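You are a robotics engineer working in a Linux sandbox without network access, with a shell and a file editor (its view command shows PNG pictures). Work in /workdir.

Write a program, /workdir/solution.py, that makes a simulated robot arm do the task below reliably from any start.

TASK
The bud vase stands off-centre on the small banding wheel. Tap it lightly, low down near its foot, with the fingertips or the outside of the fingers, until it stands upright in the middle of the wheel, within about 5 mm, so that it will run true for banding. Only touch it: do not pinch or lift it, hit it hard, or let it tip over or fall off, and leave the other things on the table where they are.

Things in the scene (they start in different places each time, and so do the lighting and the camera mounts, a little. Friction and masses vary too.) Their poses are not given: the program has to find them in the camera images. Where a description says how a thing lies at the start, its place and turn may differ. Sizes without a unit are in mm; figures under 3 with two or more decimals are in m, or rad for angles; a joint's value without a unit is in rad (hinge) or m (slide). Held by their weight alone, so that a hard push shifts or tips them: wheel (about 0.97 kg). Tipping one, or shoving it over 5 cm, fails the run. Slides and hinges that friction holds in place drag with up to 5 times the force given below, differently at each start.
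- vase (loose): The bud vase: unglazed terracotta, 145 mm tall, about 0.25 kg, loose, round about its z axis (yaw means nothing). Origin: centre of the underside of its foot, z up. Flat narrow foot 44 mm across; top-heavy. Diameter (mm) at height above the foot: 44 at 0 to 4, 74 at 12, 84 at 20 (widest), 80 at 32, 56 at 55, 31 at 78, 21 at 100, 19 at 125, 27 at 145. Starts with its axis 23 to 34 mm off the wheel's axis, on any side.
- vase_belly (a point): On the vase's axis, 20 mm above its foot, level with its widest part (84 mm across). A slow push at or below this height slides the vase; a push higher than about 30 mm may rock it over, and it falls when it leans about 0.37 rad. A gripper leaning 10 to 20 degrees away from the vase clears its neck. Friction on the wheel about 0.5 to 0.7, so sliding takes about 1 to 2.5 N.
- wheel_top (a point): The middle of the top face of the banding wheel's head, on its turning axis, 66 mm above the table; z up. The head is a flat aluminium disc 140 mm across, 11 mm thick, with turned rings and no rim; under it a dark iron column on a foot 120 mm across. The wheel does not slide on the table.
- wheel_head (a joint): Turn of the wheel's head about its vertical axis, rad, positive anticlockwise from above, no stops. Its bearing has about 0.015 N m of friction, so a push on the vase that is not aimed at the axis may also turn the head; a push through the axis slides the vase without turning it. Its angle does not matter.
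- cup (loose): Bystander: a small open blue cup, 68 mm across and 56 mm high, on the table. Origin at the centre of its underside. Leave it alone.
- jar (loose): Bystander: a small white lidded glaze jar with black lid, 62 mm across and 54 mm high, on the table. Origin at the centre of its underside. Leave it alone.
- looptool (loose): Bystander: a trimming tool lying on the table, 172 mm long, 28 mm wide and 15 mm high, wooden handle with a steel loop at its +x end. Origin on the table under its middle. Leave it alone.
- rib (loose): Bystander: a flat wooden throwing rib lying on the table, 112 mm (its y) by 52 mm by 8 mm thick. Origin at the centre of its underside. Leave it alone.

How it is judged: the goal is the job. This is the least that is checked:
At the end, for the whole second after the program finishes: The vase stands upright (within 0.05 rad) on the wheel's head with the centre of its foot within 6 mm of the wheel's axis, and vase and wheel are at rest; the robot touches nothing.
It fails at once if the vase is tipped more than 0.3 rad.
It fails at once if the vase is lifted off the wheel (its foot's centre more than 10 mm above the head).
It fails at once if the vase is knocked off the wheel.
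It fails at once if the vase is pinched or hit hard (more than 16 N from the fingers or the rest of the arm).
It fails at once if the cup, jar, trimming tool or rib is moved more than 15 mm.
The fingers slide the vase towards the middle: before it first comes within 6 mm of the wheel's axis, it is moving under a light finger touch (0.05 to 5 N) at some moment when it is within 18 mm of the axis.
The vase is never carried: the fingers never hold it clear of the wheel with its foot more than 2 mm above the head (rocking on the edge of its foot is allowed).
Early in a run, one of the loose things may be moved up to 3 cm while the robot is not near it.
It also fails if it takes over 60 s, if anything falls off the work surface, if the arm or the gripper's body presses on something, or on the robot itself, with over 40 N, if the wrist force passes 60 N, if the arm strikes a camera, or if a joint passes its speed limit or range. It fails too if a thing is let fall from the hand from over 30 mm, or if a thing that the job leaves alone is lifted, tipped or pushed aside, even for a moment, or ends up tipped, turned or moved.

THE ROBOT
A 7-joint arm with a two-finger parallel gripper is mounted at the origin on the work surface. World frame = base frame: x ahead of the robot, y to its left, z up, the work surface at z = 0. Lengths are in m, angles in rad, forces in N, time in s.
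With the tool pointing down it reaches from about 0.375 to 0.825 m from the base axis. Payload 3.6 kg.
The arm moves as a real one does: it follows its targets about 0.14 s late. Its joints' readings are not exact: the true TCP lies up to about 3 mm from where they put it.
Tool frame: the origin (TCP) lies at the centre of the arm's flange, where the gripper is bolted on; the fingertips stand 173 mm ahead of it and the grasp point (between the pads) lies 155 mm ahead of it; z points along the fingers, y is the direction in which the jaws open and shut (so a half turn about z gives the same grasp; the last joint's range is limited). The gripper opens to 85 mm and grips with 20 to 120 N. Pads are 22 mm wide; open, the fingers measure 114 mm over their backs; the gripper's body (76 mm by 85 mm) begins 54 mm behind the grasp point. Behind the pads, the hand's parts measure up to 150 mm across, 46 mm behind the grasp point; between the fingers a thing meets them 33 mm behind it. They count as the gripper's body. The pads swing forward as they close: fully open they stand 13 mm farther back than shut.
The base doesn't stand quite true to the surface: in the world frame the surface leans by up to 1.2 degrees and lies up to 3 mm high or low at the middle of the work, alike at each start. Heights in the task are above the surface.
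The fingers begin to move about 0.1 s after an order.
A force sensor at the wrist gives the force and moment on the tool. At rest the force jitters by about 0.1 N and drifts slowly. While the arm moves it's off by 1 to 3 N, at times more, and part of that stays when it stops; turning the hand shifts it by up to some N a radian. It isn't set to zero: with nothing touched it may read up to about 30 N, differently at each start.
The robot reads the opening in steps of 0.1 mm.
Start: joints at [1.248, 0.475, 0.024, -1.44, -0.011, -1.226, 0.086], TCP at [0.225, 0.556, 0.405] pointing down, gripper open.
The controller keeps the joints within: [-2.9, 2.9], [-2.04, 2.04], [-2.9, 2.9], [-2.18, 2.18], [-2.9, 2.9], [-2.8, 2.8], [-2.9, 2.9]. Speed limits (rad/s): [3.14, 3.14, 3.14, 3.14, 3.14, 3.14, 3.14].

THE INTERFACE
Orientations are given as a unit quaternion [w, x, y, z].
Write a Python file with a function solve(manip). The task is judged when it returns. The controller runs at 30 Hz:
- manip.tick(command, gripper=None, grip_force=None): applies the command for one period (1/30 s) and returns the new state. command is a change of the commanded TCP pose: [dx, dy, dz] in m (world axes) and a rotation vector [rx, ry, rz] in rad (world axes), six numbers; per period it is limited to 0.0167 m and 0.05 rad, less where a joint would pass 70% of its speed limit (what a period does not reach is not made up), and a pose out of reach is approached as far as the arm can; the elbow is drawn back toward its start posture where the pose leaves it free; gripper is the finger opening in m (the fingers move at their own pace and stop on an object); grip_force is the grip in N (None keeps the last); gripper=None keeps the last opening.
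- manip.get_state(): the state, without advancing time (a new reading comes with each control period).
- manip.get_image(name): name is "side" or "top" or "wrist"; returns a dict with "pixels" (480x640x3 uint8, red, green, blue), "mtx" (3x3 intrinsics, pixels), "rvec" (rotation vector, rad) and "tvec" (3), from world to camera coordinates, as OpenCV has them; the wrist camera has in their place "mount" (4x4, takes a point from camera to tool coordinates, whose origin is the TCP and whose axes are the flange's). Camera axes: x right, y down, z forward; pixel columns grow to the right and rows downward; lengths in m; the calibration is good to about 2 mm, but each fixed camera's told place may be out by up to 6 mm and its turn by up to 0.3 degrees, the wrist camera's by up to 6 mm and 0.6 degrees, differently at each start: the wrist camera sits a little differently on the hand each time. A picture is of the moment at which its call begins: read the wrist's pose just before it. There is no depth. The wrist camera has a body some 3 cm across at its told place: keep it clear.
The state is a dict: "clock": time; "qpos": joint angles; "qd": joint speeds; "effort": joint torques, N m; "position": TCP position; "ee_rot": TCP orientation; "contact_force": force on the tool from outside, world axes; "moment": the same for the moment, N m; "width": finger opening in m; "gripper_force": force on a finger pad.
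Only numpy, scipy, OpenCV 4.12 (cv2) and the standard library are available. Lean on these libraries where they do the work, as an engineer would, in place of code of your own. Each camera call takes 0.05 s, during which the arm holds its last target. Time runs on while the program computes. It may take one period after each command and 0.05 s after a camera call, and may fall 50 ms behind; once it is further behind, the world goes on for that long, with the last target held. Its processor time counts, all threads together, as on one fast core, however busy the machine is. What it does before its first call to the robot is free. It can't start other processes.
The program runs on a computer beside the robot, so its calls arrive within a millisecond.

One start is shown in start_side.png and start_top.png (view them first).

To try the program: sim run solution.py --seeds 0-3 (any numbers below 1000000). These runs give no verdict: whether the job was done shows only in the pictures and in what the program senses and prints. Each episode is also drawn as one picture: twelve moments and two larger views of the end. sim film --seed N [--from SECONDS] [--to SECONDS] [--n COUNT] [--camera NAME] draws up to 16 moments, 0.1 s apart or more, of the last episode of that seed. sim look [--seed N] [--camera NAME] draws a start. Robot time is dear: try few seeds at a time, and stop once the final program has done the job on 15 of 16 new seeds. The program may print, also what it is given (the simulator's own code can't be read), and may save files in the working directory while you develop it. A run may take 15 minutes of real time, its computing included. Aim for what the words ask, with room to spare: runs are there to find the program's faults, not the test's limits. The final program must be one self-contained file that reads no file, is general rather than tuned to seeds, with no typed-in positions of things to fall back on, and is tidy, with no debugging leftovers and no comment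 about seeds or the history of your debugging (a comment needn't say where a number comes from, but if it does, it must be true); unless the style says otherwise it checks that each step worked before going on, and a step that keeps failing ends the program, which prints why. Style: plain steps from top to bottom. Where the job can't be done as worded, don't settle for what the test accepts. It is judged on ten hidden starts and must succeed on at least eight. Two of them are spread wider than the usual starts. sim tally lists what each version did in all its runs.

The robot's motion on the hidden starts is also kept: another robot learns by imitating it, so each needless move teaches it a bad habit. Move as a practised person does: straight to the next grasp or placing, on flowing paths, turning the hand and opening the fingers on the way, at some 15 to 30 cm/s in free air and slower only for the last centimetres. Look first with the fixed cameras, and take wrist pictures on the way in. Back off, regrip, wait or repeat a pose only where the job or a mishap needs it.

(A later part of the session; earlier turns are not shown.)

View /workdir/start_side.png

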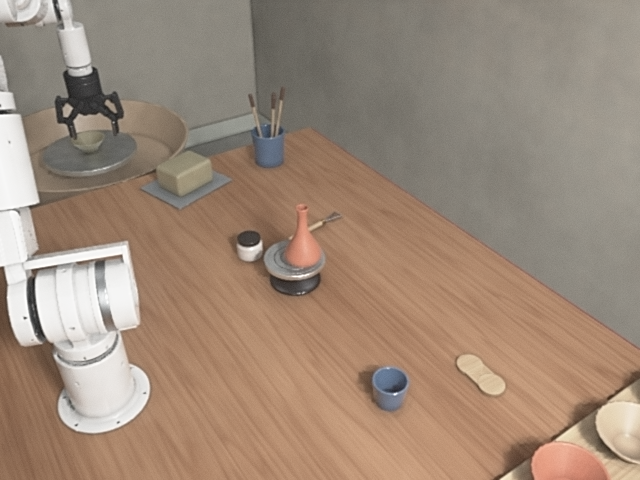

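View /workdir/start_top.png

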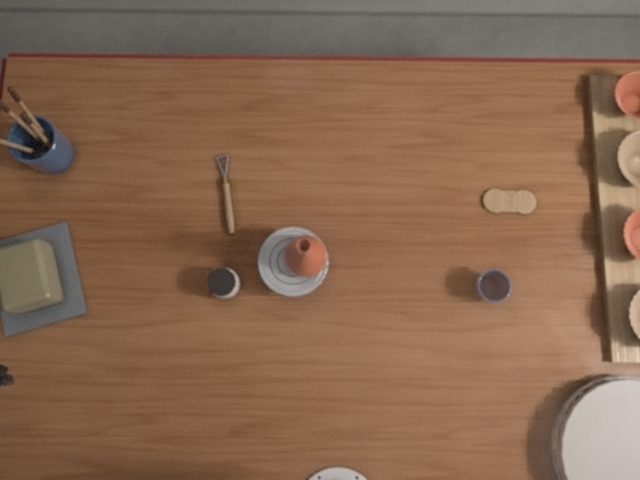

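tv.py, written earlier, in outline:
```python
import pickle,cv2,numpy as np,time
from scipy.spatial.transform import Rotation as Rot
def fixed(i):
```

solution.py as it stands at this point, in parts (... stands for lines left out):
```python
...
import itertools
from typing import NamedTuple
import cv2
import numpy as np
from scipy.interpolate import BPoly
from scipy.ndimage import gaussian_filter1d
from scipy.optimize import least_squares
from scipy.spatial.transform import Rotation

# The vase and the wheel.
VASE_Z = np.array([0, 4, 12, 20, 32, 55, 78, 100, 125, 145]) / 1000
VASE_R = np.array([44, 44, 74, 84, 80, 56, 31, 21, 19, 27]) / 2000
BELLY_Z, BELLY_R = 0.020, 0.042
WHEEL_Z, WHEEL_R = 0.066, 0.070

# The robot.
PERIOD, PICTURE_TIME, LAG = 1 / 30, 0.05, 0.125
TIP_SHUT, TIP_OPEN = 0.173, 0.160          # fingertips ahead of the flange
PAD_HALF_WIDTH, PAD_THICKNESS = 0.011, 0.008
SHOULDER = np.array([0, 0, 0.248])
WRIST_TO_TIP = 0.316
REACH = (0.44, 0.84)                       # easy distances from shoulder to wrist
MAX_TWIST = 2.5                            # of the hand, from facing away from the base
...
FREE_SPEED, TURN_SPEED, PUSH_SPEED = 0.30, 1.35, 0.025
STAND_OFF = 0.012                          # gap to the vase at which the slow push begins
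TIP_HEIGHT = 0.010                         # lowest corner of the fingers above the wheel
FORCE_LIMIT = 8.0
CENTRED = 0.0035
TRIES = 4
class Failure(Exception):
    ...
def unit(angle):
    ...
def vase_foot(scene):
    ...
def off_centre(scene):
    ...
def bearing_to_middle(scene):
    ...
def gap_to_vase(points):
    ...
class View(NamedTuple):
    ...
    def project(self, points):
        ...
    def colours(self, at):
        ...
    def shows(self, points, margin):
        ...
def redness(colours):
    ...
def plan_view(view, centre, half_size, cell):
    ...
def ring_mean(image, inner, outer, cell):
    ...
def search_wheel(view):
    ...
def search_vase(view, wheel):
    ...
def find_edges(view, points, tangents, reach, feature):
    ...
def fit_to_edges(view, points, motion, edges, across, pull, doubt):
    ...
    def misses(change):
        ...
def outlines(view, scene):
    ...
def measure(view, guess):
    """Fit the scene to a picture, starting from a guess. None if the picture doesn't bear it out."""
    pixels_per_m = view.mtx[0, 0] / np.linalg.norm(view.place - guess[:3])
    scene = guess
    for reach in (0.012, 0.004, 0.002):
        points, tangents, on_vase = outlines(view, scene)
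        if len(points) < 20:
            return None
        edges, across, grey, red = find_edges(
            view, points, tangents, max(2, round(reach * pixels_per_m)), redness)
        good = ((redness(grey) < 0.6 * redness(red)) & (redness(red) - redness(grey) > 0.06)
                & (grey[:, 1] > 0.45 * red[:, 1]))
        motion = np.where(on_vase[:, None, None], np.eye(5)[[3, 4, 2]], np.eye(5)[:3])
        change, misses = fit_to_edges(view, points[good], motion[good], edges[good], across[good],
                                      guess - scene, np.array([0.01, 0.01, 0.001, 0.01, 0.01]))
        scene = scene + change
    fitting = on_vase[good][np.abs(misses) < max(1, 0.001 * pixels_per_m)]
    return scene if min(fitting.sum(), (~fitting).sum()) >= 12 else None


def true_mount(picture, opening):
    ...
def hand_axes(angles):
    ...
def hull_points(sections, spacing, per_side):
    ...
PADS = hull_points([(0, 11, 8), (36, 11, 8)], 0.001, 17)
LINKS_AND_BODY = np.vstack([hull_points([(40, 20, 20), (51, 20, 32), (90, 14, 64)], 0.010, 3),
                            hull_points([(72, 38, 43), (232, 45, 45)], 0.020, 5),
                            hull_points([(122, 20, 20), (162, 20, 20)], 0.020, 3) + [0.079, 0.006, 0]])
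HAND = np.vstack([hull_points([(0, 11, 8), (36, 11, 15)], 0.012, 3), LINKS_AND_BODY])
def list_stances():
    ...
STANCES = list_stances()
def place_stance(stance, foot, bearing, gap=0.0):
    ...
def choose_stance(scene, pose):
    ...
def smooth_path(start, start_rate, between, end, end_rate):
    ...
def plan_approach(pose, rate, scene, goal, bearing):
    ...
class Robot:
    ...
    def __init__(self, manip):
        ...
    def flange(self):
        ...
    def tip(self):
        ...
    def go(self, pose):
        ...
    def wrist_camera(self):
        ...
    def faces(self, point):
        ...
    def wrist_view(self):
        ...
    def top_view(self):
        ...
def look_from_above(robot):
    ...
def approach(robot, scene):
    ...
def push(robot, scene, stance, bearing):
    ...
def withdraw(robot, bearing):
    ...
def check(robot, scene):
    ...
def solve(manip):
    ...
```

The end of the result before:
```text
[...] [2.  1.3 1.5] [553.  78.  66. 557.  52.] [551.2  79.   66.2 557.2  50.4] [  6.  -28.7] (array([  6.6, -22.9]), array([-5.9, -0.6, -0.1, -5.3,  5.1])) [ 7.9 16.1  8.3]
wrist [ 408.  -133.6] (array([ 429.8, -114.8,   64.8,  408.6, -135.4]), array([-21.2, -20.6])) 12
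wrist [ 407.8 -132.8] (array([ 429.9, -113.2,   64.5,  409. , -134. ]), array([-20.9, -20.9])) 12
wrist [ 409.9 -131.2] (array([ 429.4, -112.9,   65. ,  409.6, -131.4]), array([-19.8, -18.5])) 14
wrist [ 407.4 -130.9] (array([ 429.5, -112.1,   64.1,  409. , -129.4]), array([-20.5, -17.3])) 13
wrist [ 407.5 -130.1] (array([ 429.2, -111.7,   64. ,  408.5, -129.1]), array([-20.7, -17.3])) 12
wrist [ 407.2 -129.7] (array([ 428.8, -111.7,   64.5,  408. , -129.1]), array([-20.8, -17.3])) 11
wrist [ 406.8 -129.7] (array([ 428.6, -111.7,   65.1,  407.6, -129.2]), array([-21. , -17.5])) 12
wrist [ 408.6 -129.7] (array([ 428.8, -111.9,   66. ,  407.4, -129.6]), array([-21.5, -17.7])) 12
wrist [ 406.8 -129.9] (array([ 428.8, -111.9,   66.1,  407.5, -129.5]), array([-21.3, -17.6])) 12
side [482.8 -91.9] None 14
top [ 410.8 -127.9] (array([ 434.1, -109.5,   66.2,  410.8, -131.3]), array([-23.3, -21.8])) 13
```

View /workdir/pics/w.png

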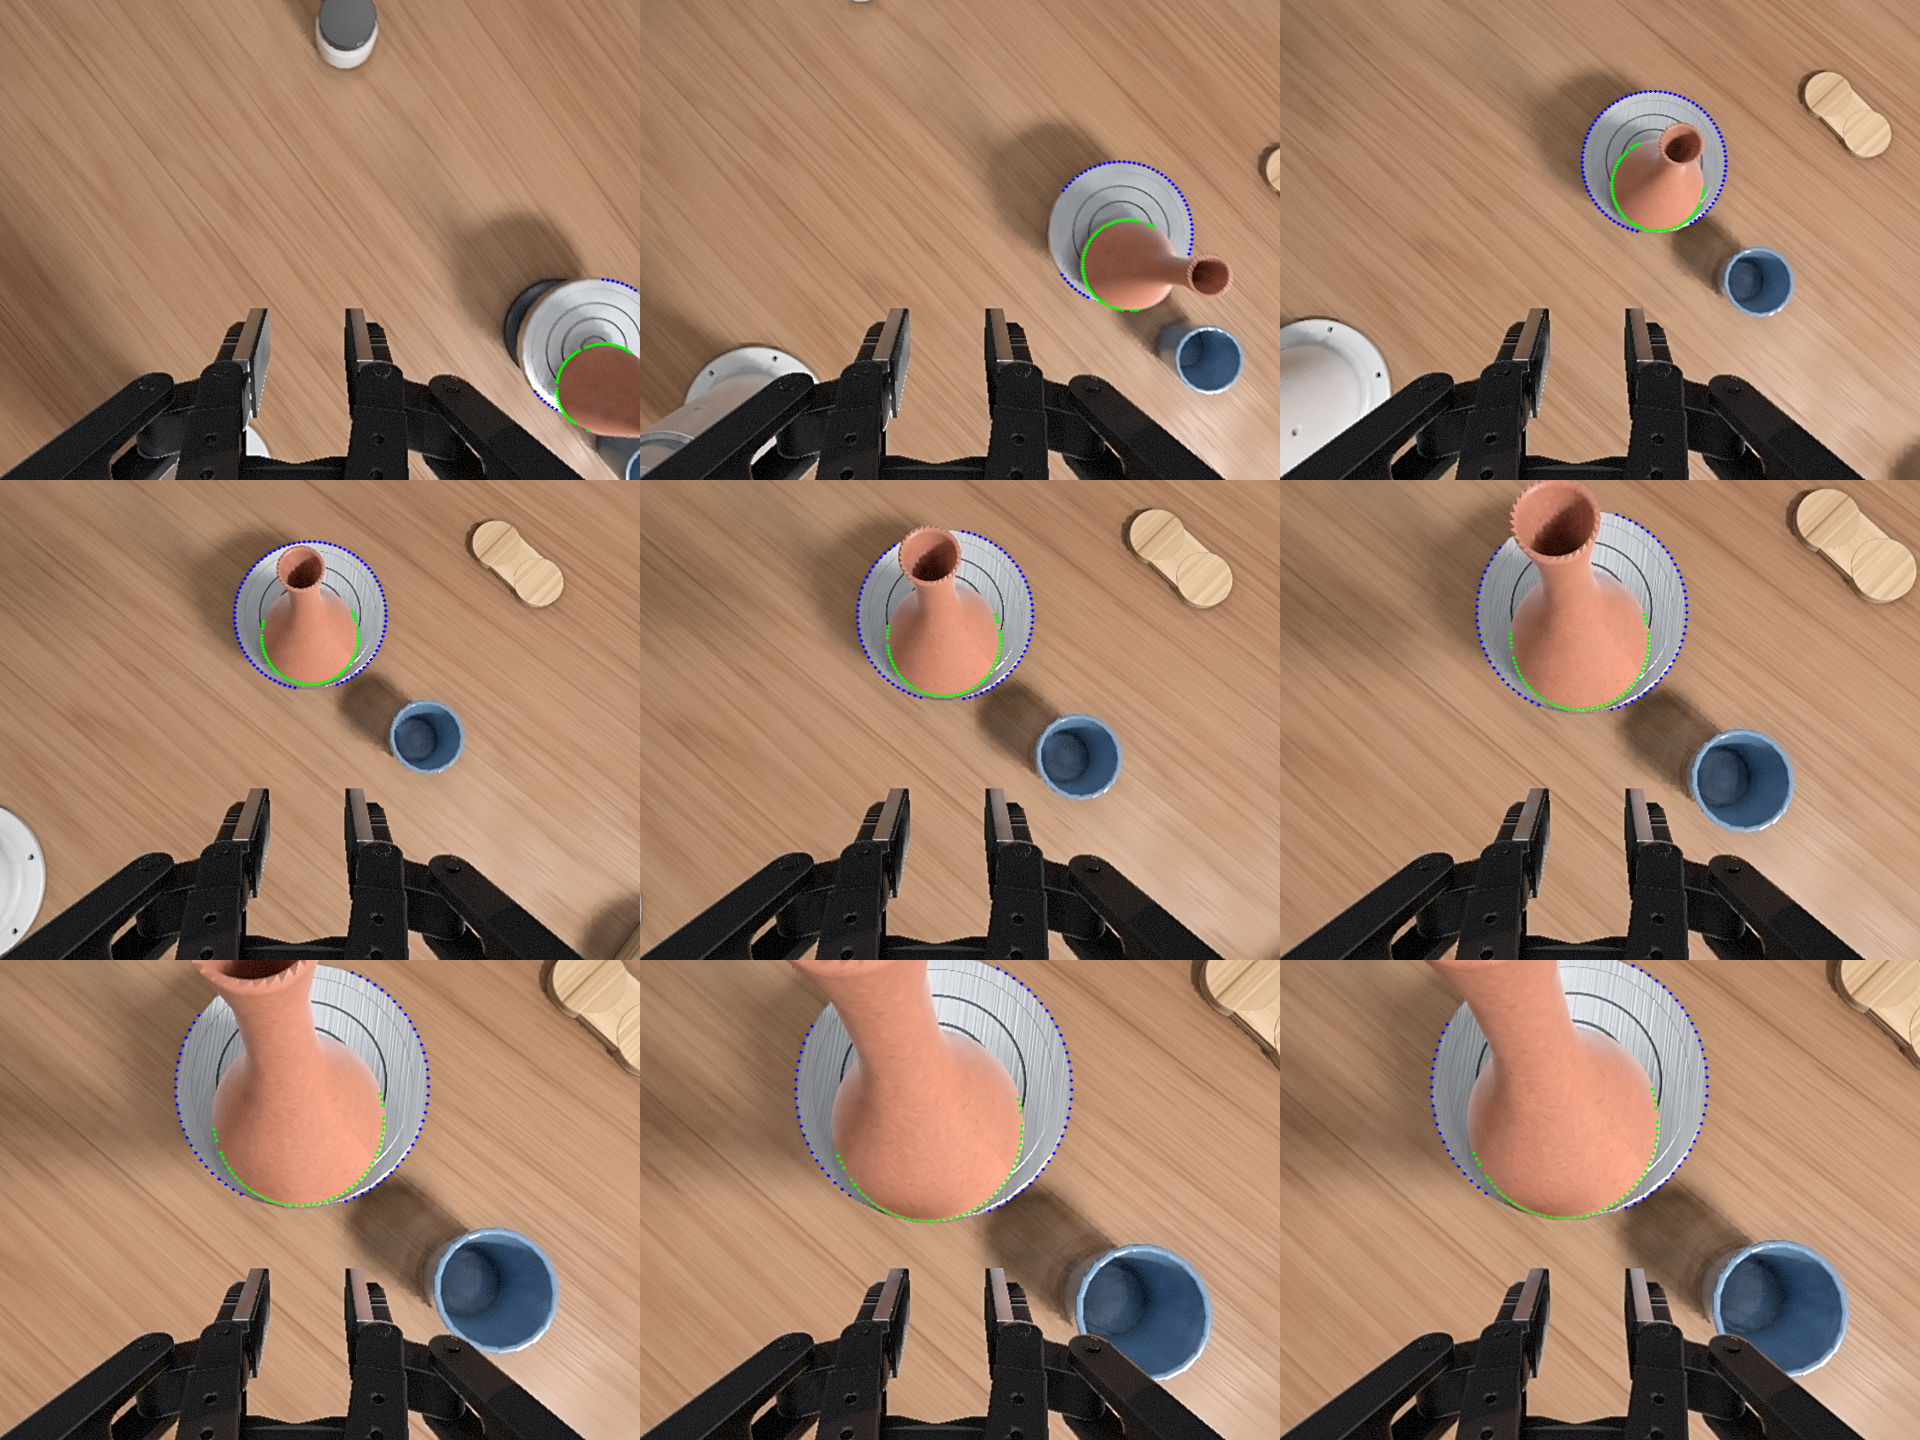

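```bash
cd /workdir; cat > tv2.py <<'E'
from tv import *
import matplotlib
E
python3 -c "import matplotlib" ; cat > tv2.py <<'E'
from tv import *
log,ims=pickle.load(open('d/ex.pkl','rb'))
m=S.true_mount(ims[2][2],ims[2][0]['width']);v=fixed(ims[0][2]);sc=S.measure(v,S.search_vase(v,S.search_wheel(v)))
def crop(v,sc,h):
    z=450//h;c=v.project(sc[:3]);im=overlay(v,sc,z);return cv2.getRectSubPix(im,(900,900),tuple(c*z))
out=[crop(v,sc,45)]
def prof(v,sc):
    p,t,ov=S.outlines(v,sc);at=v.project(p);al=v.project(p+.001*t)-at;ac=np.c_[-al[:,1],al[:,0]]/np.linalg.norm(al,axis=1,keepdims=True)
    st=np.arange(-6,7.);c=v.colours(at[:,None]+st[:,None]*ac[:,None])
    for nm,k in (('rim',~ov),('vase',ov)):
        cc=c[k&(S.redness(c[:,2])<.07)].mean(0);print(nm,'Y',cc@[.3,.59,.11]);print('  R-G',cc[:,0]-cc[:,1]);print('  red',100*S.redness(cc))
prof(v,sc)
s,n,i=ims[11];R=Rot.from_quat(np.roll(s['ee_rot'],-1));v=S.View(i['pixels'],i['mtx'],R.as_matrix()@m[:3,:3],s['position']+R.apply(m[:3,3]))
sc=S.measure(v,S.search_vase(v,sc[:3]));out.append(crop(v,sc,150));prof(v,sc)
cv2.imwrite('pics/w.png',np.hstack(out))
E
python3 tv2.py
```

View /workdir/pics/w.png

```text
import 0.36102294921875 408
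rim Y [128.7 131.4 135.1 137.6 136.7 128.7 112.2  98.3  94.   94.4  95.8  97.1  97.9]
  R-G [ 4.6  4.2  4.4  5.6  8.3 12.7 18.3 23.8 28.6 31.9 33.8 34.9 35.4]
  red [ 1.8  1.6  1.6  2.   3.   4.8  7.8 11.3 14.  15.4 16.  16.2 16.4]
vase Y [116.9 114.8 111.6 106.9 104.3 103.3  99.3  92.3  87.2  83.5  79.8  77.5  74.9]
  R-G [ 4.1  3.9  4.8  7.2 11.4 17.2 24.6 31.3 36.8 40.3 42.1 42.8 42.8]
  red [ 1.7  1.7  2.1  3.3  5.3  8.  11.7 15.7 19.1 21.5 23.3 24.3 25. ]
rim Y [163.5 164.3 167.8 176.1 175.6 153.6 132.7 127.3 127.7 128.3 129.2 129.1 129.3]
  R-G [-2.  -1.9 -1.1  0.5  3.8  9.8 17.1 24.4 30.  33.7 35.5 36.2 36.4]
  red [-0.6 -0.6 -0.3  0.1  1.1  3.1  6.2  9.1 11.  12.2 12.7 13.  13. ]
vase Y [152.3 148.4 146.2 144.4 149.3 171.4 183.8 176.3 169.5 167.8 167.7 167.7 167.3]
  R-G [ 2.   2.5  4.9 10.3 19.7 31.4 43.  53.  60.2 64.7 67.2 68.4 69. ]
  red [ 0.7  0.8  1.6  3.5  6.4  8.8 11.1 14.  16.3 17.6 18.2 18.5 18.7]
Traceback (most recent call last):
  File "<string>", line 1, in <module>
    import matplotlib
ModuleNotFoundError: No module named 'matplotlib'
```

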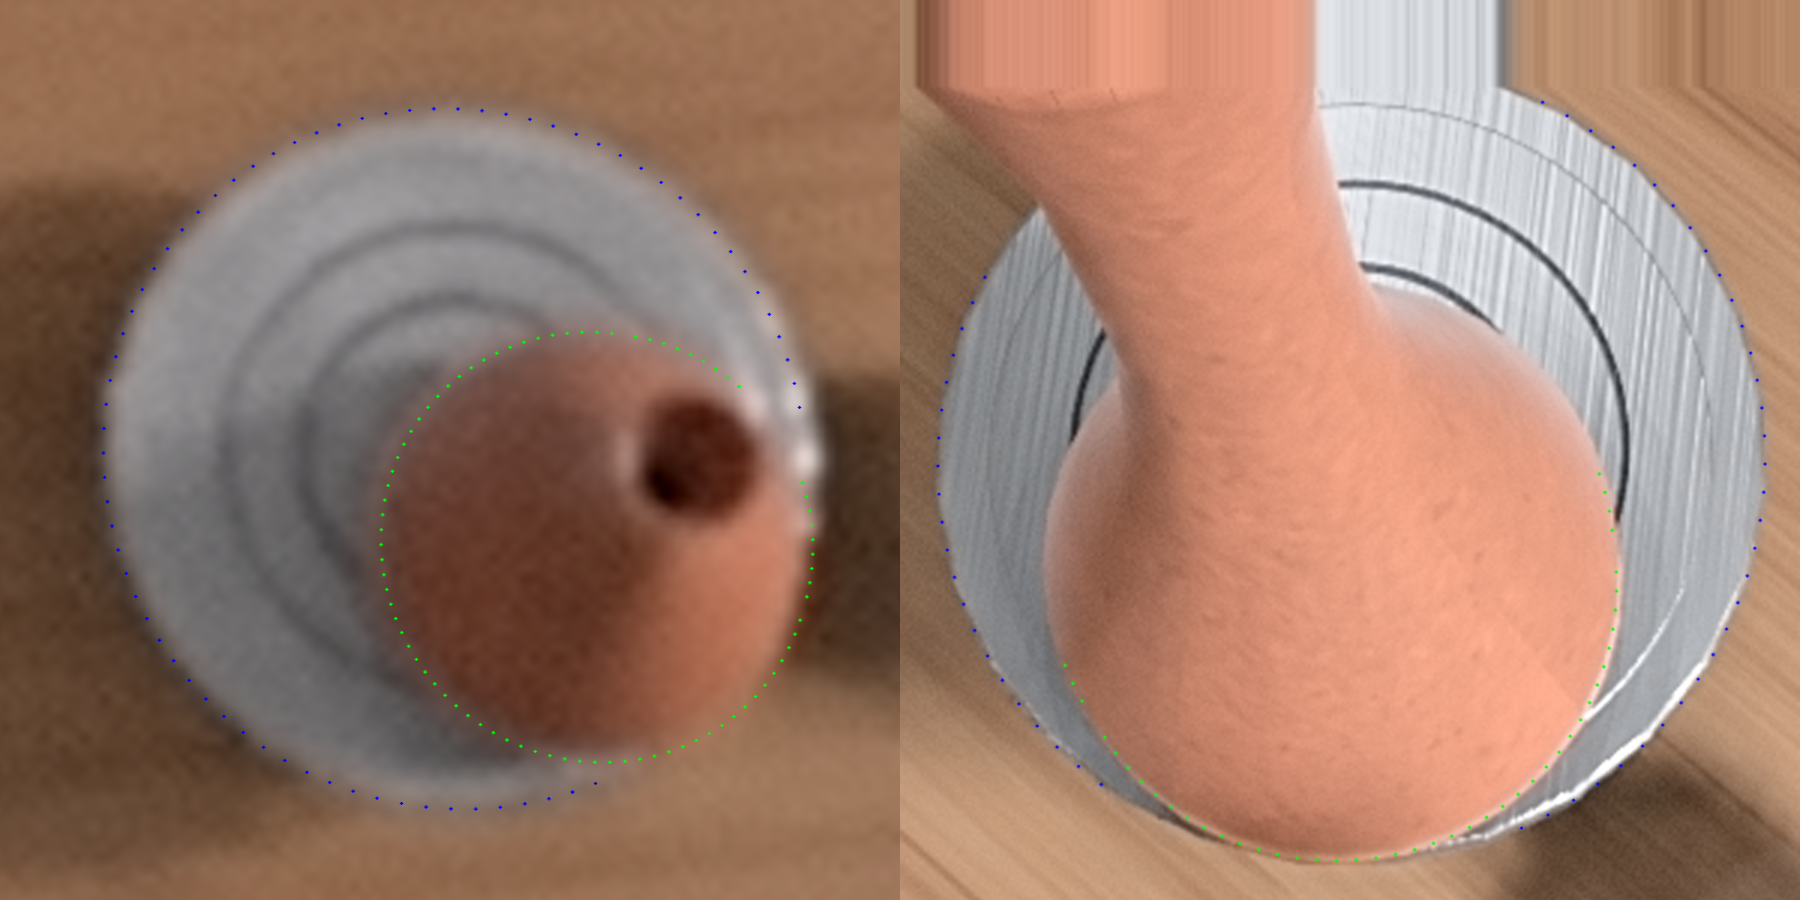

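```bash
cd /workdir; python3 - <<'E'
s=open('solution.py').read()
s=s.replace("""max(2, round(reach * pixels_per_m)), redness)
""","""max(2, round(reach * pixels_per_m)), lambda colours: colours @ [1, -1, 0])
        edges[on_vase] -= SHEEN * across[on_vase]
""")
s=s.replace("""WHEEL_Z, WHEEL_R = 0.066, 0.070
""","""WHEEL_Z, WHEEL_R = 0.066, 0.070
SHEEN = 0.8                                # pixels of the vase's edge that look pale, not red
""")
open('solution.py','w').write(s)
E
python3 tv.py
cat > tp.py <<'E'
import numpy as np,time,sys,solution as S,emu
from multiprocessing import Pool
np.set_printoptions(precision=2,suppress=True,linewidth=200)
def run(a):
    x,y,th=a;sc=np.array([x,y,.066,x+.032*np.cos(th),y+.032*np.sin(th)])
    p,R,_,_=emu.fk(emu.Q0);h=np.arctan2(R[1,0],R[0,0]);pose=np.r_[p+R[:,2]*.173,h,0,0]
    t=time.time();st,b=S.choose_stance(sc,pose);goal=S.place_stance(st,S.vase_foot(sc),b,S.STAND_OFF)
    try: path,T=S.plan_approach(pose,np.zeros(6),sc,goal,b)
    except S.Failure: return f'{x:.2f} {y:.2f} {np.degrees(th):4.0f} NO PATH {np.degrees(st[3:])}'
    t=time.time()-t
    X=list(path(np.arange(0,T,1/30)))+[goal+np.r_[S.unit(b)*s,0,0,0] for s in np.arange(0,.045,.001)]
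    q=emu.Q0.copy();Q=[];E=[]
    for x_ in X:
        R=S.hand_axes(x_[3:]).as_matrix();p=x_[:3]-R[:,2]*.173;q=emu.step(q,p,R,.01);Q.append(q);E.append(np.linalg.norm(emu.fk(q)[0]-p))
    Q=np.array(Q);X=np.array(X);L=np.linalg.norm(np.diff(X[:-45,:3],axis=0),axis=1).sum()
    return f'{x:.2f} {y:5.2f} {np.degrees(th):4.0f} st {np.degrees(st[3:]).round()} head {np.degrees(goal[3]):4.0f} T {T:.1f} L {L:.2f}/{np.linalg.norm(goal[:3]-pose[:3]):.2f} zmax {X[:,2].max():.2f} q4 {Q[:,3].min():.2f} {Q[:,3].max():.2f} q5 {abs(Q[:,4]).max():.2f} q6 {Q[:,5].min():.2f} {Q[:,5].max():.2f} q7 {abs(Q[:,6]).max():.2f} qd {abs(np.diff(Q,axis=0)).max()*30/3.14:.2f} err {max(E)*1e3:.1f} ms {t*1e3:.0f}'
if __name__=='__main__':
    A=[(x,y,np.radians(th)) for x,y in ((.40,0),(.44,-.12),(.44,.12),(.52,0),(.66,.12),(.69,-.14)) for th in range(0,360,30)]
    with Pool(4) as p: print('\n'.join(p.map(run,A)))
E
OMP_NUM_THREADS=1 python3 tp.py
```

```text
import 0.3507044315338135 408
[ 6.2 -1.1 -0.5] [ 433. -111.   66.  411. -129.] [ 433.4 -109.9   67.2  412.6 -128.8] [-20.8 -18.9] (array([-20.6, -18.1]), array([-0.4,  5.9,  0.1, -0.3,  6.7])) [ 8.9 16.1  8.6]
[ 1.4 -0.5  2.8] [559. -87.  66. 581. -75.] [558.5 -85.7  66.6 579.8 -75. ] [21.3 10.7] (array([24.1, 13.1]), array([-5. , -3.1, -0.3, -2.2, -0.7])) [ 6.8 14.5  7.9]
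[4.3 3.8 1.1] [646. 105.  66. 626. 113.] [647.7 103.8  65.8 625.  113.3] [-22.6   9.4] (array([-20.4,  12.2]), array([ -2.7, -23.1,  -0.2,  -0.5, -20.4])) [ 6.8 14.4  7.7]
[ 5.1 -2.2  2.1] [592.   0.  66. 564. -10.] [591.1   1.1  66.9 562.9  -9.2] [-28.2 -10.2] (array([-25.2,  -8.3]), array([-12.5,  -7.9,  -0.3,  -9.6,  -5.9])) [ 6.3 14.2  9.9]
[ 1.9 -2.2  4.5] [529. -12.  66. 551. -32.] [527.3 -11.   66.2 551.6 -31.2] [ 24.3 -20.2] (array([ 25.2, -18.2]), array([5.1, 3.3, 0.2, 5.9, 5.3])) [ 9.2 14.9  8.1]
[ 0.9 -0.4 -4.6] [505.   9.  66. 479.  -3.] [504.9   8.1  66.  479.8  -3.5] [-25.1 -11.6] (array([-22.9,  -9.6]), array([-2.5, -3.3, -0.2, -0.4, -1.3])) [ 6.6 14.1  8. ]
[-2.4 -1.7 -2.5] [448. 111.  66. 452.  91.] [448.6 112.1  66.1 451.7  89.8] [  3.  -22.3] (array([  3.4, -21.5]), array([-0.1,  0.9, -0. ,  0.2,  1.7])) [ 6.7 13.9  7.4]
[2.  1.3 1.5] [553.  78.  66. 557.  52.] [551.8  78.1  66.3 555.1  52.2] [  3.3 -25.9] (array([  5.7, -22.9]), array([-5.5,  0.6,  0. , -3.2,  3.5])) [ 6.2 14.   8. ]
wrist [ 407.4 -131.9] (array([ 429.8, -114.4,   66.9,  407.8, -132.5]), array([-21.9, -18.1])) 11
wrist [ 407.8 -132.4] (array([ 429.1, -113. ,   66.3,  407.9, -131.6]), array([-21.2, -18.6])) 11
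wrist [ 409.1 -131. ] (array([ 429. , -113.1,   66. ,  407.9, -131. ]), array([-21.1, -17.9])) 11
wrist [ 409.  -129.1] (array([ 429.3, -112.3,   64.8,  408. , -130.5]), array([-21.4, -18.3])) 11
wrist [ 407.3 -130.3] (array([ 429. , -111.9,   64.7,  407.5, -130.2]), array([-21.5, -18.3])) 11
wrist [ 409.  -127.9] (array([ 428.8, -111.9,   65. ,  407.2, -130.1]), array([-21.5, -18.2])) 11
wrist [ 408.8 -127.9] (array([ 428.6, -111.7,   65.4,  406.9, -130.1]), array([-21.7, -18.4])) 11
wrist [ 408.6 -129.7] (array([ 428.9, -111.9,   66.2,  407. , -130.4]), array([-21.9, -18.5])) 12
wrist [ 406.9 -129.9] (array([ 428.9, -111.9,   66.3,  407.2, -130.3]), array([-21.7, -18.4])) 12
side [482.9 -91.9] None 14
top [ 410.9 -127.9] (array([ 433.5, -109.9,   67.1,  412.4, -128.7]), array([-21. , -18.9])) 12
0.40  0.00    0 st [-30.  15.  25.] head  150 T 4.3 L 0.66/0.64 zmax 0.23 q4 -1.74 -1.44 q5 0.26 q6 -1.41 -1.11 q7 2.33 qd 0.45 err 0.0 ms 7
0.40  0.00   30 st [ 15.  20. -10.] head -135 T 5.3 L 0.61/0.59 zmax 0.23 q4 -1.74 -1.41 q5 0.51 q6 -1.39 -1.02 q7 2.17 qd 0.31 err 0.0 ms 5
0.40  0.00   60 st [15. 25.  0.] head -105 T 4.6 L 0.56/0.55 zmax 0.23 q4 -1.87 -1.44 q5 0.38 q6 -1.23 -0.86 q7 1.94 qd 0.35 err 0.0 ms 4
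0.40  0.00   90 st [15. 25.  0.] head  -75 T 3.8 L 0.52/0.52 zmax 0.23 q4 -2.01 -1.44 q5 0.31 q6 -1.23 -0.67 q7 1.71 qd 0.39 err 0.0 ms 4
0.40  0.00  120 st [  0.  20. -15.] head  -60 T 3.4 L 0.52/0.51 zmax 0.23 q4 -2.03 -1.44 q5 0.18 q6 -1.23 -0.82 q7 1.55 qd 0.40 err 0.0 ms 4
0.40  0.00  150 st [  0.  15. -40.] head  -30 T 3.5 L 0.55/0.54 zmax 0.23 q4 -2.08 -1.44 q5 0.25 q6 -1.23 -0.96 q7 1.31 qd 0.35 err 0.0 ms 6
0.40  0.00  180 st [ 15.   0. -60.] head   15 T 3.9 L 0.60/0.58 zmax 0.23 q4 -2.18 -1.44 q5 0.47 q6 -1.23 -0.62 q7 1.00 qd 0.24 err 60.3 ms 4
0.40  0.00  210 st [15. 25. 35.] head   45 T 4.2 L 0.70/0.63 zmax 0.26 q4 -2.03 -1.44 q5 0.68 q6 -1.44 -1.07 q7 2.00 qd 0.39 err 0.0 ms 12
0.40  0.00  240 st [ 0. 20. 15.] head   60 T 4.5 L 0.75/0.67 zmax 0.26 q4 -2.02 -1.44 q5 0.61 q6 -1.23 -1.00 q7 2.02 qd 0.37 err 0.0 ms 13
0.40  0.00  270 st [ 0. 25.  0.] head   90 T 4.9 L 0.88/0.69 zmax 0.35 q4 -1.97 -1.44 q5 0.64 q6 -1.38 -0.96 q7 2.50 qd 0.40 err 0.0 ms 21
0.40  0.00  300 st [ 0. 25.  0.] head  120 T 4.9 L 0.88/0.69 zmax 0.35 q4 -1.82 -1.44 q5 0.44 q6 -1.52 -1.11 q7 2.64 qd 0.41 err 0.0 ms 24
0.40  0.00  330 st [-15.  20.  10.] head  135 T 4.6 L 0.74/0.67 zmax 0.24 q4 -1.80 -1.44 q5 0.27 q6 -1.37 -1.10 q7 2.48 qd 0.45 err 0.0 ms 11
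0.44 -0.12    0 st [-45.  20.  25.] head  135 T 5.2 L 0.78/0.76 zmax 0.23 q4 -1.79 -1.27 q5 0.25 q6 -1.58 -1.08 q7 2.39 qd 0.41 err 0.0 ms 5
0.44 -0.12   30 st [15. 25.  0.] head -135 T 5.4 L 0.73/0.72 zmax 0.23 q4 -1.89 -1.38 q5 0.40 q6 -1.27 -0.87 q7 2.07 qd 0.31 err 0.0 ms 5
0.44 -0.12   60 st [15. 25.  0.] head -105 T 4.6 L 0.68/0.67 zmax 0.23 q4 -1.95 -1.44 q5 0.36 q6 -1.23 -0.79 q7 1.74 qd 0.32 err 0.0 ms 4
0.44 -0.12   90 st [15. 25.  0.] head  -75 T 4.1 L 0.64/0.64 zmax 0.23 q4 -2.10 -1.44 q5 0.31 q6 -1.23 -0.54 q7 1.47 qd 0.32 err 0.0 ms 5
0.44 -0.12  120 st [  0.  25. -20.] head  -60 T 4.1 L 0.64/0.64 zmax 0.23 q4 -2.12 -1.44 q5 0.24 q6 -1.23 -0.75 q7 1.44 qd 0.34 err 0.0 ms 4
0.44 -0.12  150 st [  0.  20. -50.] head  -30 T 4.3 L 0.67/0.66 zmax 0.23 q4 -2.17 -1.44 q5 0.37 q6 -1.23 -0.87 q7 1.30 qd 0.31 err 0.0 ms 4
0.44 -0.12  180 st [15. 30. 40.] head   15 T 4.7 L 0.71/0.70 zmax 0.23 q4 -2.18 -1.44 q5 0.90 q6 -1.37 -0.84 q7 1.99 qd 0.47 err 15.9 ms 4
0.44 -0.12  210 st [ 0. 20. 15.] head   30 T 5.1 L 0.77/0.75 zmax 0.23 q4 -2.18 -1.44 q5 0.73 q6 -1.23 -0.81 q7 1.84 qd 0.44 err 18.9 ms 5
0.44 -0.12  240 st [ 0. 25.  0.] head   60 T 5.4 L 0.85/0.79 zmax 0.24 q4 -2.14 -1.44 q5 0.74 q6 -1.23 -0.90 q7 2.32 qd 0.52 err 0.0 ms 12
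0.44 -0.12  270 NO PATH [ 0. 25.  0.]
0.44 -0.12  300 NO PATH [ 0. 20. 15.]
0.44 -0.12  330 st [-15.  15.  30.] head  135 T 5.5 L 0.82/0.80 zmax 0.23 q4 -1.80 -1.33 q5 0.31 q6 -1.52 -1.10 q7 2.38 qd 0.38 err 0.0 ms 4
0.44  0.12    0 st [-30.  25.   5.] head  150 T 3.8 L 0.59/0.56 zmax 0.23 q4 -1.73 -1.38 q5 0.26 q6 -1.41 -1.02 q7 2.40 qd 0.53 err 0.0 ms 6
0.44  0.12   30 st [-45.  15.  20.] head  165 T 3.5 L 0.53/0.51 zmax 0.23 q4 -1.62 -1.40 q5 0.28 q6 -1.45 -1.13 q7 2.28 qd 0.52 err 0.0 ms 4
0.44  0.12   60 st [15. 25.  0.] head -105 T 4.6 L 0.48/0.47 zmax 0.23 q4 -1.71 -1.39 q5 0.35 q6 -1.26 -0.92 q7 2.13 qd 0.34 err 0.0 ms 5
0.44  0.12   90 st [15. 25.  0.] head  -75 T 3.8 L 0.44/0.43 zmax 0.23 q4 -1.80 -1.44 q5 0.28 q6 -1.23 -0.84 q7 1.82 qd 0.37 err 0.0 ms 4
0.44  0.12  120 st [15. 25.  0.] head  -45 T 3.1 L 0.42/0.42 zmax 0.23 q4 -2.02 -1.44 q5 0.21 q6 -1.23 -0.53 q7 1.56 qd 0.39 err 0.0 ms 4
0.44  0.12  150 st [  0.  20. -15.] head  -30 T 2.8 L 0.45/0.44 zmax 0.23 q4 -2.06 -1.44 q5 0.18 q6 -1.23 -0.70 q7 1.41 qd 0.40 err 0.0 ms 4
0.44  0.12  180 st [  0.  25. -50.] head    0 T 3.2 L 0.49/0.48 zmax 0.23 q4 -2.14 -1.44 q5 0.48 q6 -1.23 -0.85 q7 1.48 qd 0.40 err 0.0 ms 4
0.44  0.12  210 st [15. 30. 40.] head   45 T 3.4 L 0.58/0.52 zmax 0.24 q4 -2.02 -1.44 q5 0.85 q6 -1.37 -1.01 q7 1.92 qd 0.43 err 0.0 ms 9
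0.44  0.12  240 st [ 0. 25. 20.] head   60 T 3.8 L 0.62/0.56 zmax 0.24 q4 -1.99 -1.44 q5 0.73 q6 -1.23 -1.00 q7 1.89 qd 0.37 err 0.0 ms 10
0.44  0.12  270 st [ 0. 25.  0.] head   90 T 4.1 L 0.76/0.59 zmax 0.33 q4 -1.97 -1.44 q5 0.70 q6 -1.23 -0.87 q7 2.26 qd 0.37 err 0.0 ms 18
0.44  0.12  300 st [ 0. 25.  0.] head  120 T 4.3 L 0.80/0.60 zmax 0.35 q4 -1.78 -1.44 q5 0.45 q6 -1.45 -1.06 q7 2.43 qd 0.41 err 0.0 ms 20
0.44  0.12  330 st [-15.  25.   0.] head  135 T 4.0 L 0.72/0.59 zmax 0.31 q4 -1.67 -1.44 q5 0.37 q6 -1.43 -1.15 q7 2.44 qd 0.48 err 0.0 ms 15
0.52  0.00    0 st [-30.  15.  25.] head  150 T 4.8 L 0.72/0.70 zmax 0.23 q4 -1.65 -1.11 q5 0.35 q6 -1.63 -1.13 q7 2.35 qd 0.41 err 0.0 ms 5
0.52  0.00   30 st [ 15.  25. -10.] head -135 T 5.4 L 0.68/0.66 zmax 0.23 q4 -1.68 -0.94 q5 0.39 q6 -1.65 -1.01 q7 2.32 qd 0.29 err 0.0 ms 5
0.52  0.00   60 st [15. 25.  0.] head -105 T 4.6 L 0.62/0.61 zmax 0.23 q4 -1.76 -1.33 q5 0.30 q6 -1.23 -0.87 q7 1.94 qd 0.30 err 0.0 ms 4
0.52  0.00   90 st [15. 25.  0.] head  -75 T 3.8 L 0.57/0.57 zmax 0.23 q4 -1.86 -1.44 q5 0.28 q6 -1.23 -0.76 q7 1.58 qd 0.32 err 0.0 ms 4
0.52  0.00  120 st [15. 25. -5.] head  -45 T 3.5 L 0.56/0.55 zmax 0.23 q4 -2.02 -1.44 q5 0.18 q6 -1.23 -0.53 q7 1.27 qd 0.29 err 0.0 ms 4
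0.52  0.00  150 st [  0.  20. -15.] head  -30 T 3.7 L 0.58/0.57 zmax 0.23 q4 -2.10 -1.44 q5 0.20 q6 -1.23 -0.57 q7 1.10 qd 0.25 err 0.0 ms 4
0.52  0.00  180 st [15. 30. 45.] head   15 T 4.0 L 0.62/0.61 zmax 0.23 q4 -2.12 -1.44 q5 1.06 q6 -1.30 -0.86 q7 1.81 qd 0.44 err 0.0 ms 4
0.52  0.00  210 st [ 0. 20. 15.] head   30 T 4.4 L 0.67/0.66 zmax 0.23 q4 -2.12 -1.44 q5 0.78 q6 -1.23 -0.80 q7 1.53 qd 0.32 err 0.0 ms 5
0.52  0.00  240 st [ 0. 25.  0.] head   60 T 4.8 L 0.73/0.70 zmax 0.23 q4 -2.12 -1.44 q5 0.75 q6 -1.23 -0.72 q7 2.02 qd 0.41 err 0.0 ms 5
0.52  0.00  270 st [ 0. 25.  0.] head   90 T 5.1 L 0.91/0.73 zmax 0.35 q4 -1.71 -1.44 q5 0.57 q6 -1.41 -1.03 q7 2.27 qd 0.34 err 0.0 ms 24
0.52 0.00  300 NO PATH [ 0. 25.  0.]
0.52  0.00  330 st [-15.  20.   5.] head  135 T 5.0 L 0.88/0.73 zmax 0.33 q4 -1.60 -1.15 q5 0.26 q6 -1.61 -1.22 q7 2.44 qd 0.40 err 0.0 ms 21
0.66  0.12    0 st [-45.  30. -10.] head  135 T 4.8 L 0.81/0.71 zmax 0.28 q4 -1.56 -0.61 q5 0.33 q6 -1.66 -1.10 q7 2.23 qd 0.40 err 0.0 ms 16
0.66  0.12   30 st [30. 25. 10.] head -120 T 5.0 L 0.69/0.67 zmax 0.23 q4 -1.59 -0.54 q5 0.21 q6 -1.58 -0.90 q7 2.36 qd 0.29 err 0.0 ms 5
0.66  0.12   60 st [15. 25.  0.] head -105 T 4.6 L 0.64/0.62 zmax 0.23 q4 -1.56 -0.61 q5 0.18 q6 -1.61 -0.97 q7 2.17 qd 0.29 err 0.0 ms 5
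0.66  0.12   90 st [15. 25.  0.] head  -75 T 3.8 L 0.58/0.58 zmax 0.23 q4 -1.61 -1.10 q5 0.15 q6 -1.23 -0.89 q7 1.72 qd 0.29 err 0.0 ms 4
0.66  0.12  120 st [15. 25.  0.] head  -45 T 3.5 L 0.55/0.55 zmax 0.23 q4 -1.72 -1.44 q5 0.18 q6 -1.23 -0.70 q7 1.25 qd 0.23 err 0.0 ms 4
0.66  0.12  150 st [ 0. 25.  0.] head  -30 T 3.5 L 0.55/0.55 zmax 0.23 q4 -1.87 -1.44 q5 0.20 q6 -1.23 -0.48 q7 0.96 qd 0.18 err 0.0 ms 4
0.66  0.12  180 st [ 0. 25.  0.] head    0 T 3.7 L 0.58/0.57 zmax 0.23 q4 -2.02 -1.44 q5 0.22 q6 -1.23 -0.23 q7 0.21 qd 0.16 err 0.0 ms 4
0.66  0.12  210 st [ 0. 25.  0.] head   30 T 4.1 L 0.63/0.62 zmax 0.23 q4 -2.00 -1.44 q5 0.56 q6 -1.23 -0.37 q7 0.93 qd 0.19 err 0.0 ms 4
0.66  0.12  240 st [ 0. 25.  0.] head   60 T 4.5 L 0.69/0.67 zmax 0.23 q4 -1.91 -1.44 q5 0.59 q6 -1.23 -0.71 q7 1.56 qd 0.30 err 0.0 ms 4
0.66  0.12  270 st [ 0. 25.  0.] head   90 T 4.8 L 0.77/0.70 zmax 0.24 q4 -1.74 -1.35 q5 0.45 q6 -1.23 -1.00 q7 1.87 qd 0.34 err 0.0 ms 11
0.66  0.12  300 st [ 0. 25.  0.] head  120 T 5.1 L 0.91/0.73 zmax 0.35 q4 -1.52 -0.88 q5 0.33 q6 -1.64 -1.23 q7 2.13 qd 0.35 err 0.0 ms 23
0.66  0.12  330 st [-15.  25.  -5.] head  135 T 5.1 L 0.91/0.73 zmax 0.35 q4 -1.50 -0.61 q5 0.28 q6 -1.75 -1.23 q7 2.25 qd 0.37 err 0.0 ms 23
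0.69 -0.14    0 st [45. 30. 10.] head -135 T 6.2 L 0.93/0.91 zmax 0.23 q4 -1.77 -0.21 q5 0.24 q6 -1.75 -0.77 q7 2.27 qd 0.21 err 0.0 ms 5
0.69 -0.14   30 st [15. 25. 10.] head -135 T 5.8 L 0.89/0.87 zmax 0.23 q4 -1.73 -0.48 q5 0.27 q6 -1.58 -0.83 q7 2.29 qd 0.21 err 0.0 ms 5
0.69 -0.14   60 st [15. 25.  0.] head -105 T 5.4 L 0.83/0.82 zmax 0.23 q4 -1.72 -0.82 q5 0.21 q6 -1.37 -0.86 q7 1.83 qd 0.19 err 0.0 ms 5
0.69 -0.14   90 st [15. 25.  0.] head  -75 T 5.1 L 0.78/0.78 zmax 0.23 q4 -1.79 -1.30 q5 0.21 q6 -1.23 -0.75 q7 1.33 qd 0.15 err 0.0 ms 5
0.69 -0.14  120 st [15. 25.  0.] head  -45 T 4.9 L 0.76/0.76 zmax 0.23 q4 -1.91 -1.44 q5 0.26 q6 -1.23 -0.50 q7 0.76 qd 0.13 err 0.0 ms 4
0.69 -0.14  150 st [ 0. 25.  0.] head  -30 T 5.0 L 0.77/0.77 zmax 0.23 q4 -2.02 -1.44 q5 0.28 q6 -1.23 -0.32 q7 0.34 qd 0.14 err 0.0 ms 5
0.69 -0.14  180 st [ 0. 25.  0.] head    0 T 5.3 L 0.81/0.80 zmax 0.23 q4 -2.06 -1.44 q5 0.55 q6 -1.23 -0.35 q7 0.71 qd 0.20 err 0.0 ms 5
0.69 -0.14  210 st [ 0. 25.  0.] head   30 T 5.7 L 0.87/0.85 zmax 0.23 q4 -2.03 -1.44 q5 0.69 q6 -1.23 -0.69 q7 1.46 qd 0.28 err 0.0 ms 5
0.69 -0.14  240 st [ 0. 25.  0.] head   60 T 6.1 L 0.92/0.90 zmax 0.23 q4 -1.97 -1.34 q5 0.55 q6 -1.23 -0.83 q7 1.80 qd 0.32 err 0.0 ms 5
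0.69 -0.14  270 st [ 0. 25.  0.] head   90 T 6.4 L 1.10/0.93 zmax 0.35 q4 -1.66 -0.84 q5 0.45 q6 -1.62 -1.20 q7 2.05 qd 0.31 err 0.0 ms 28
0.69 -0.14  300 NO PATH [-15.  25.  -5.]
0.69 -0.14  330 st [-30.  25. -15.] head  120 T 6.5 L 1.11/0.94 zmax 0.35 q4 -1.62 -0.42 q5 0.43 q6 -1.73 -1.19 q7 2.36 qd 0.34 err 0.0 ms 29
```

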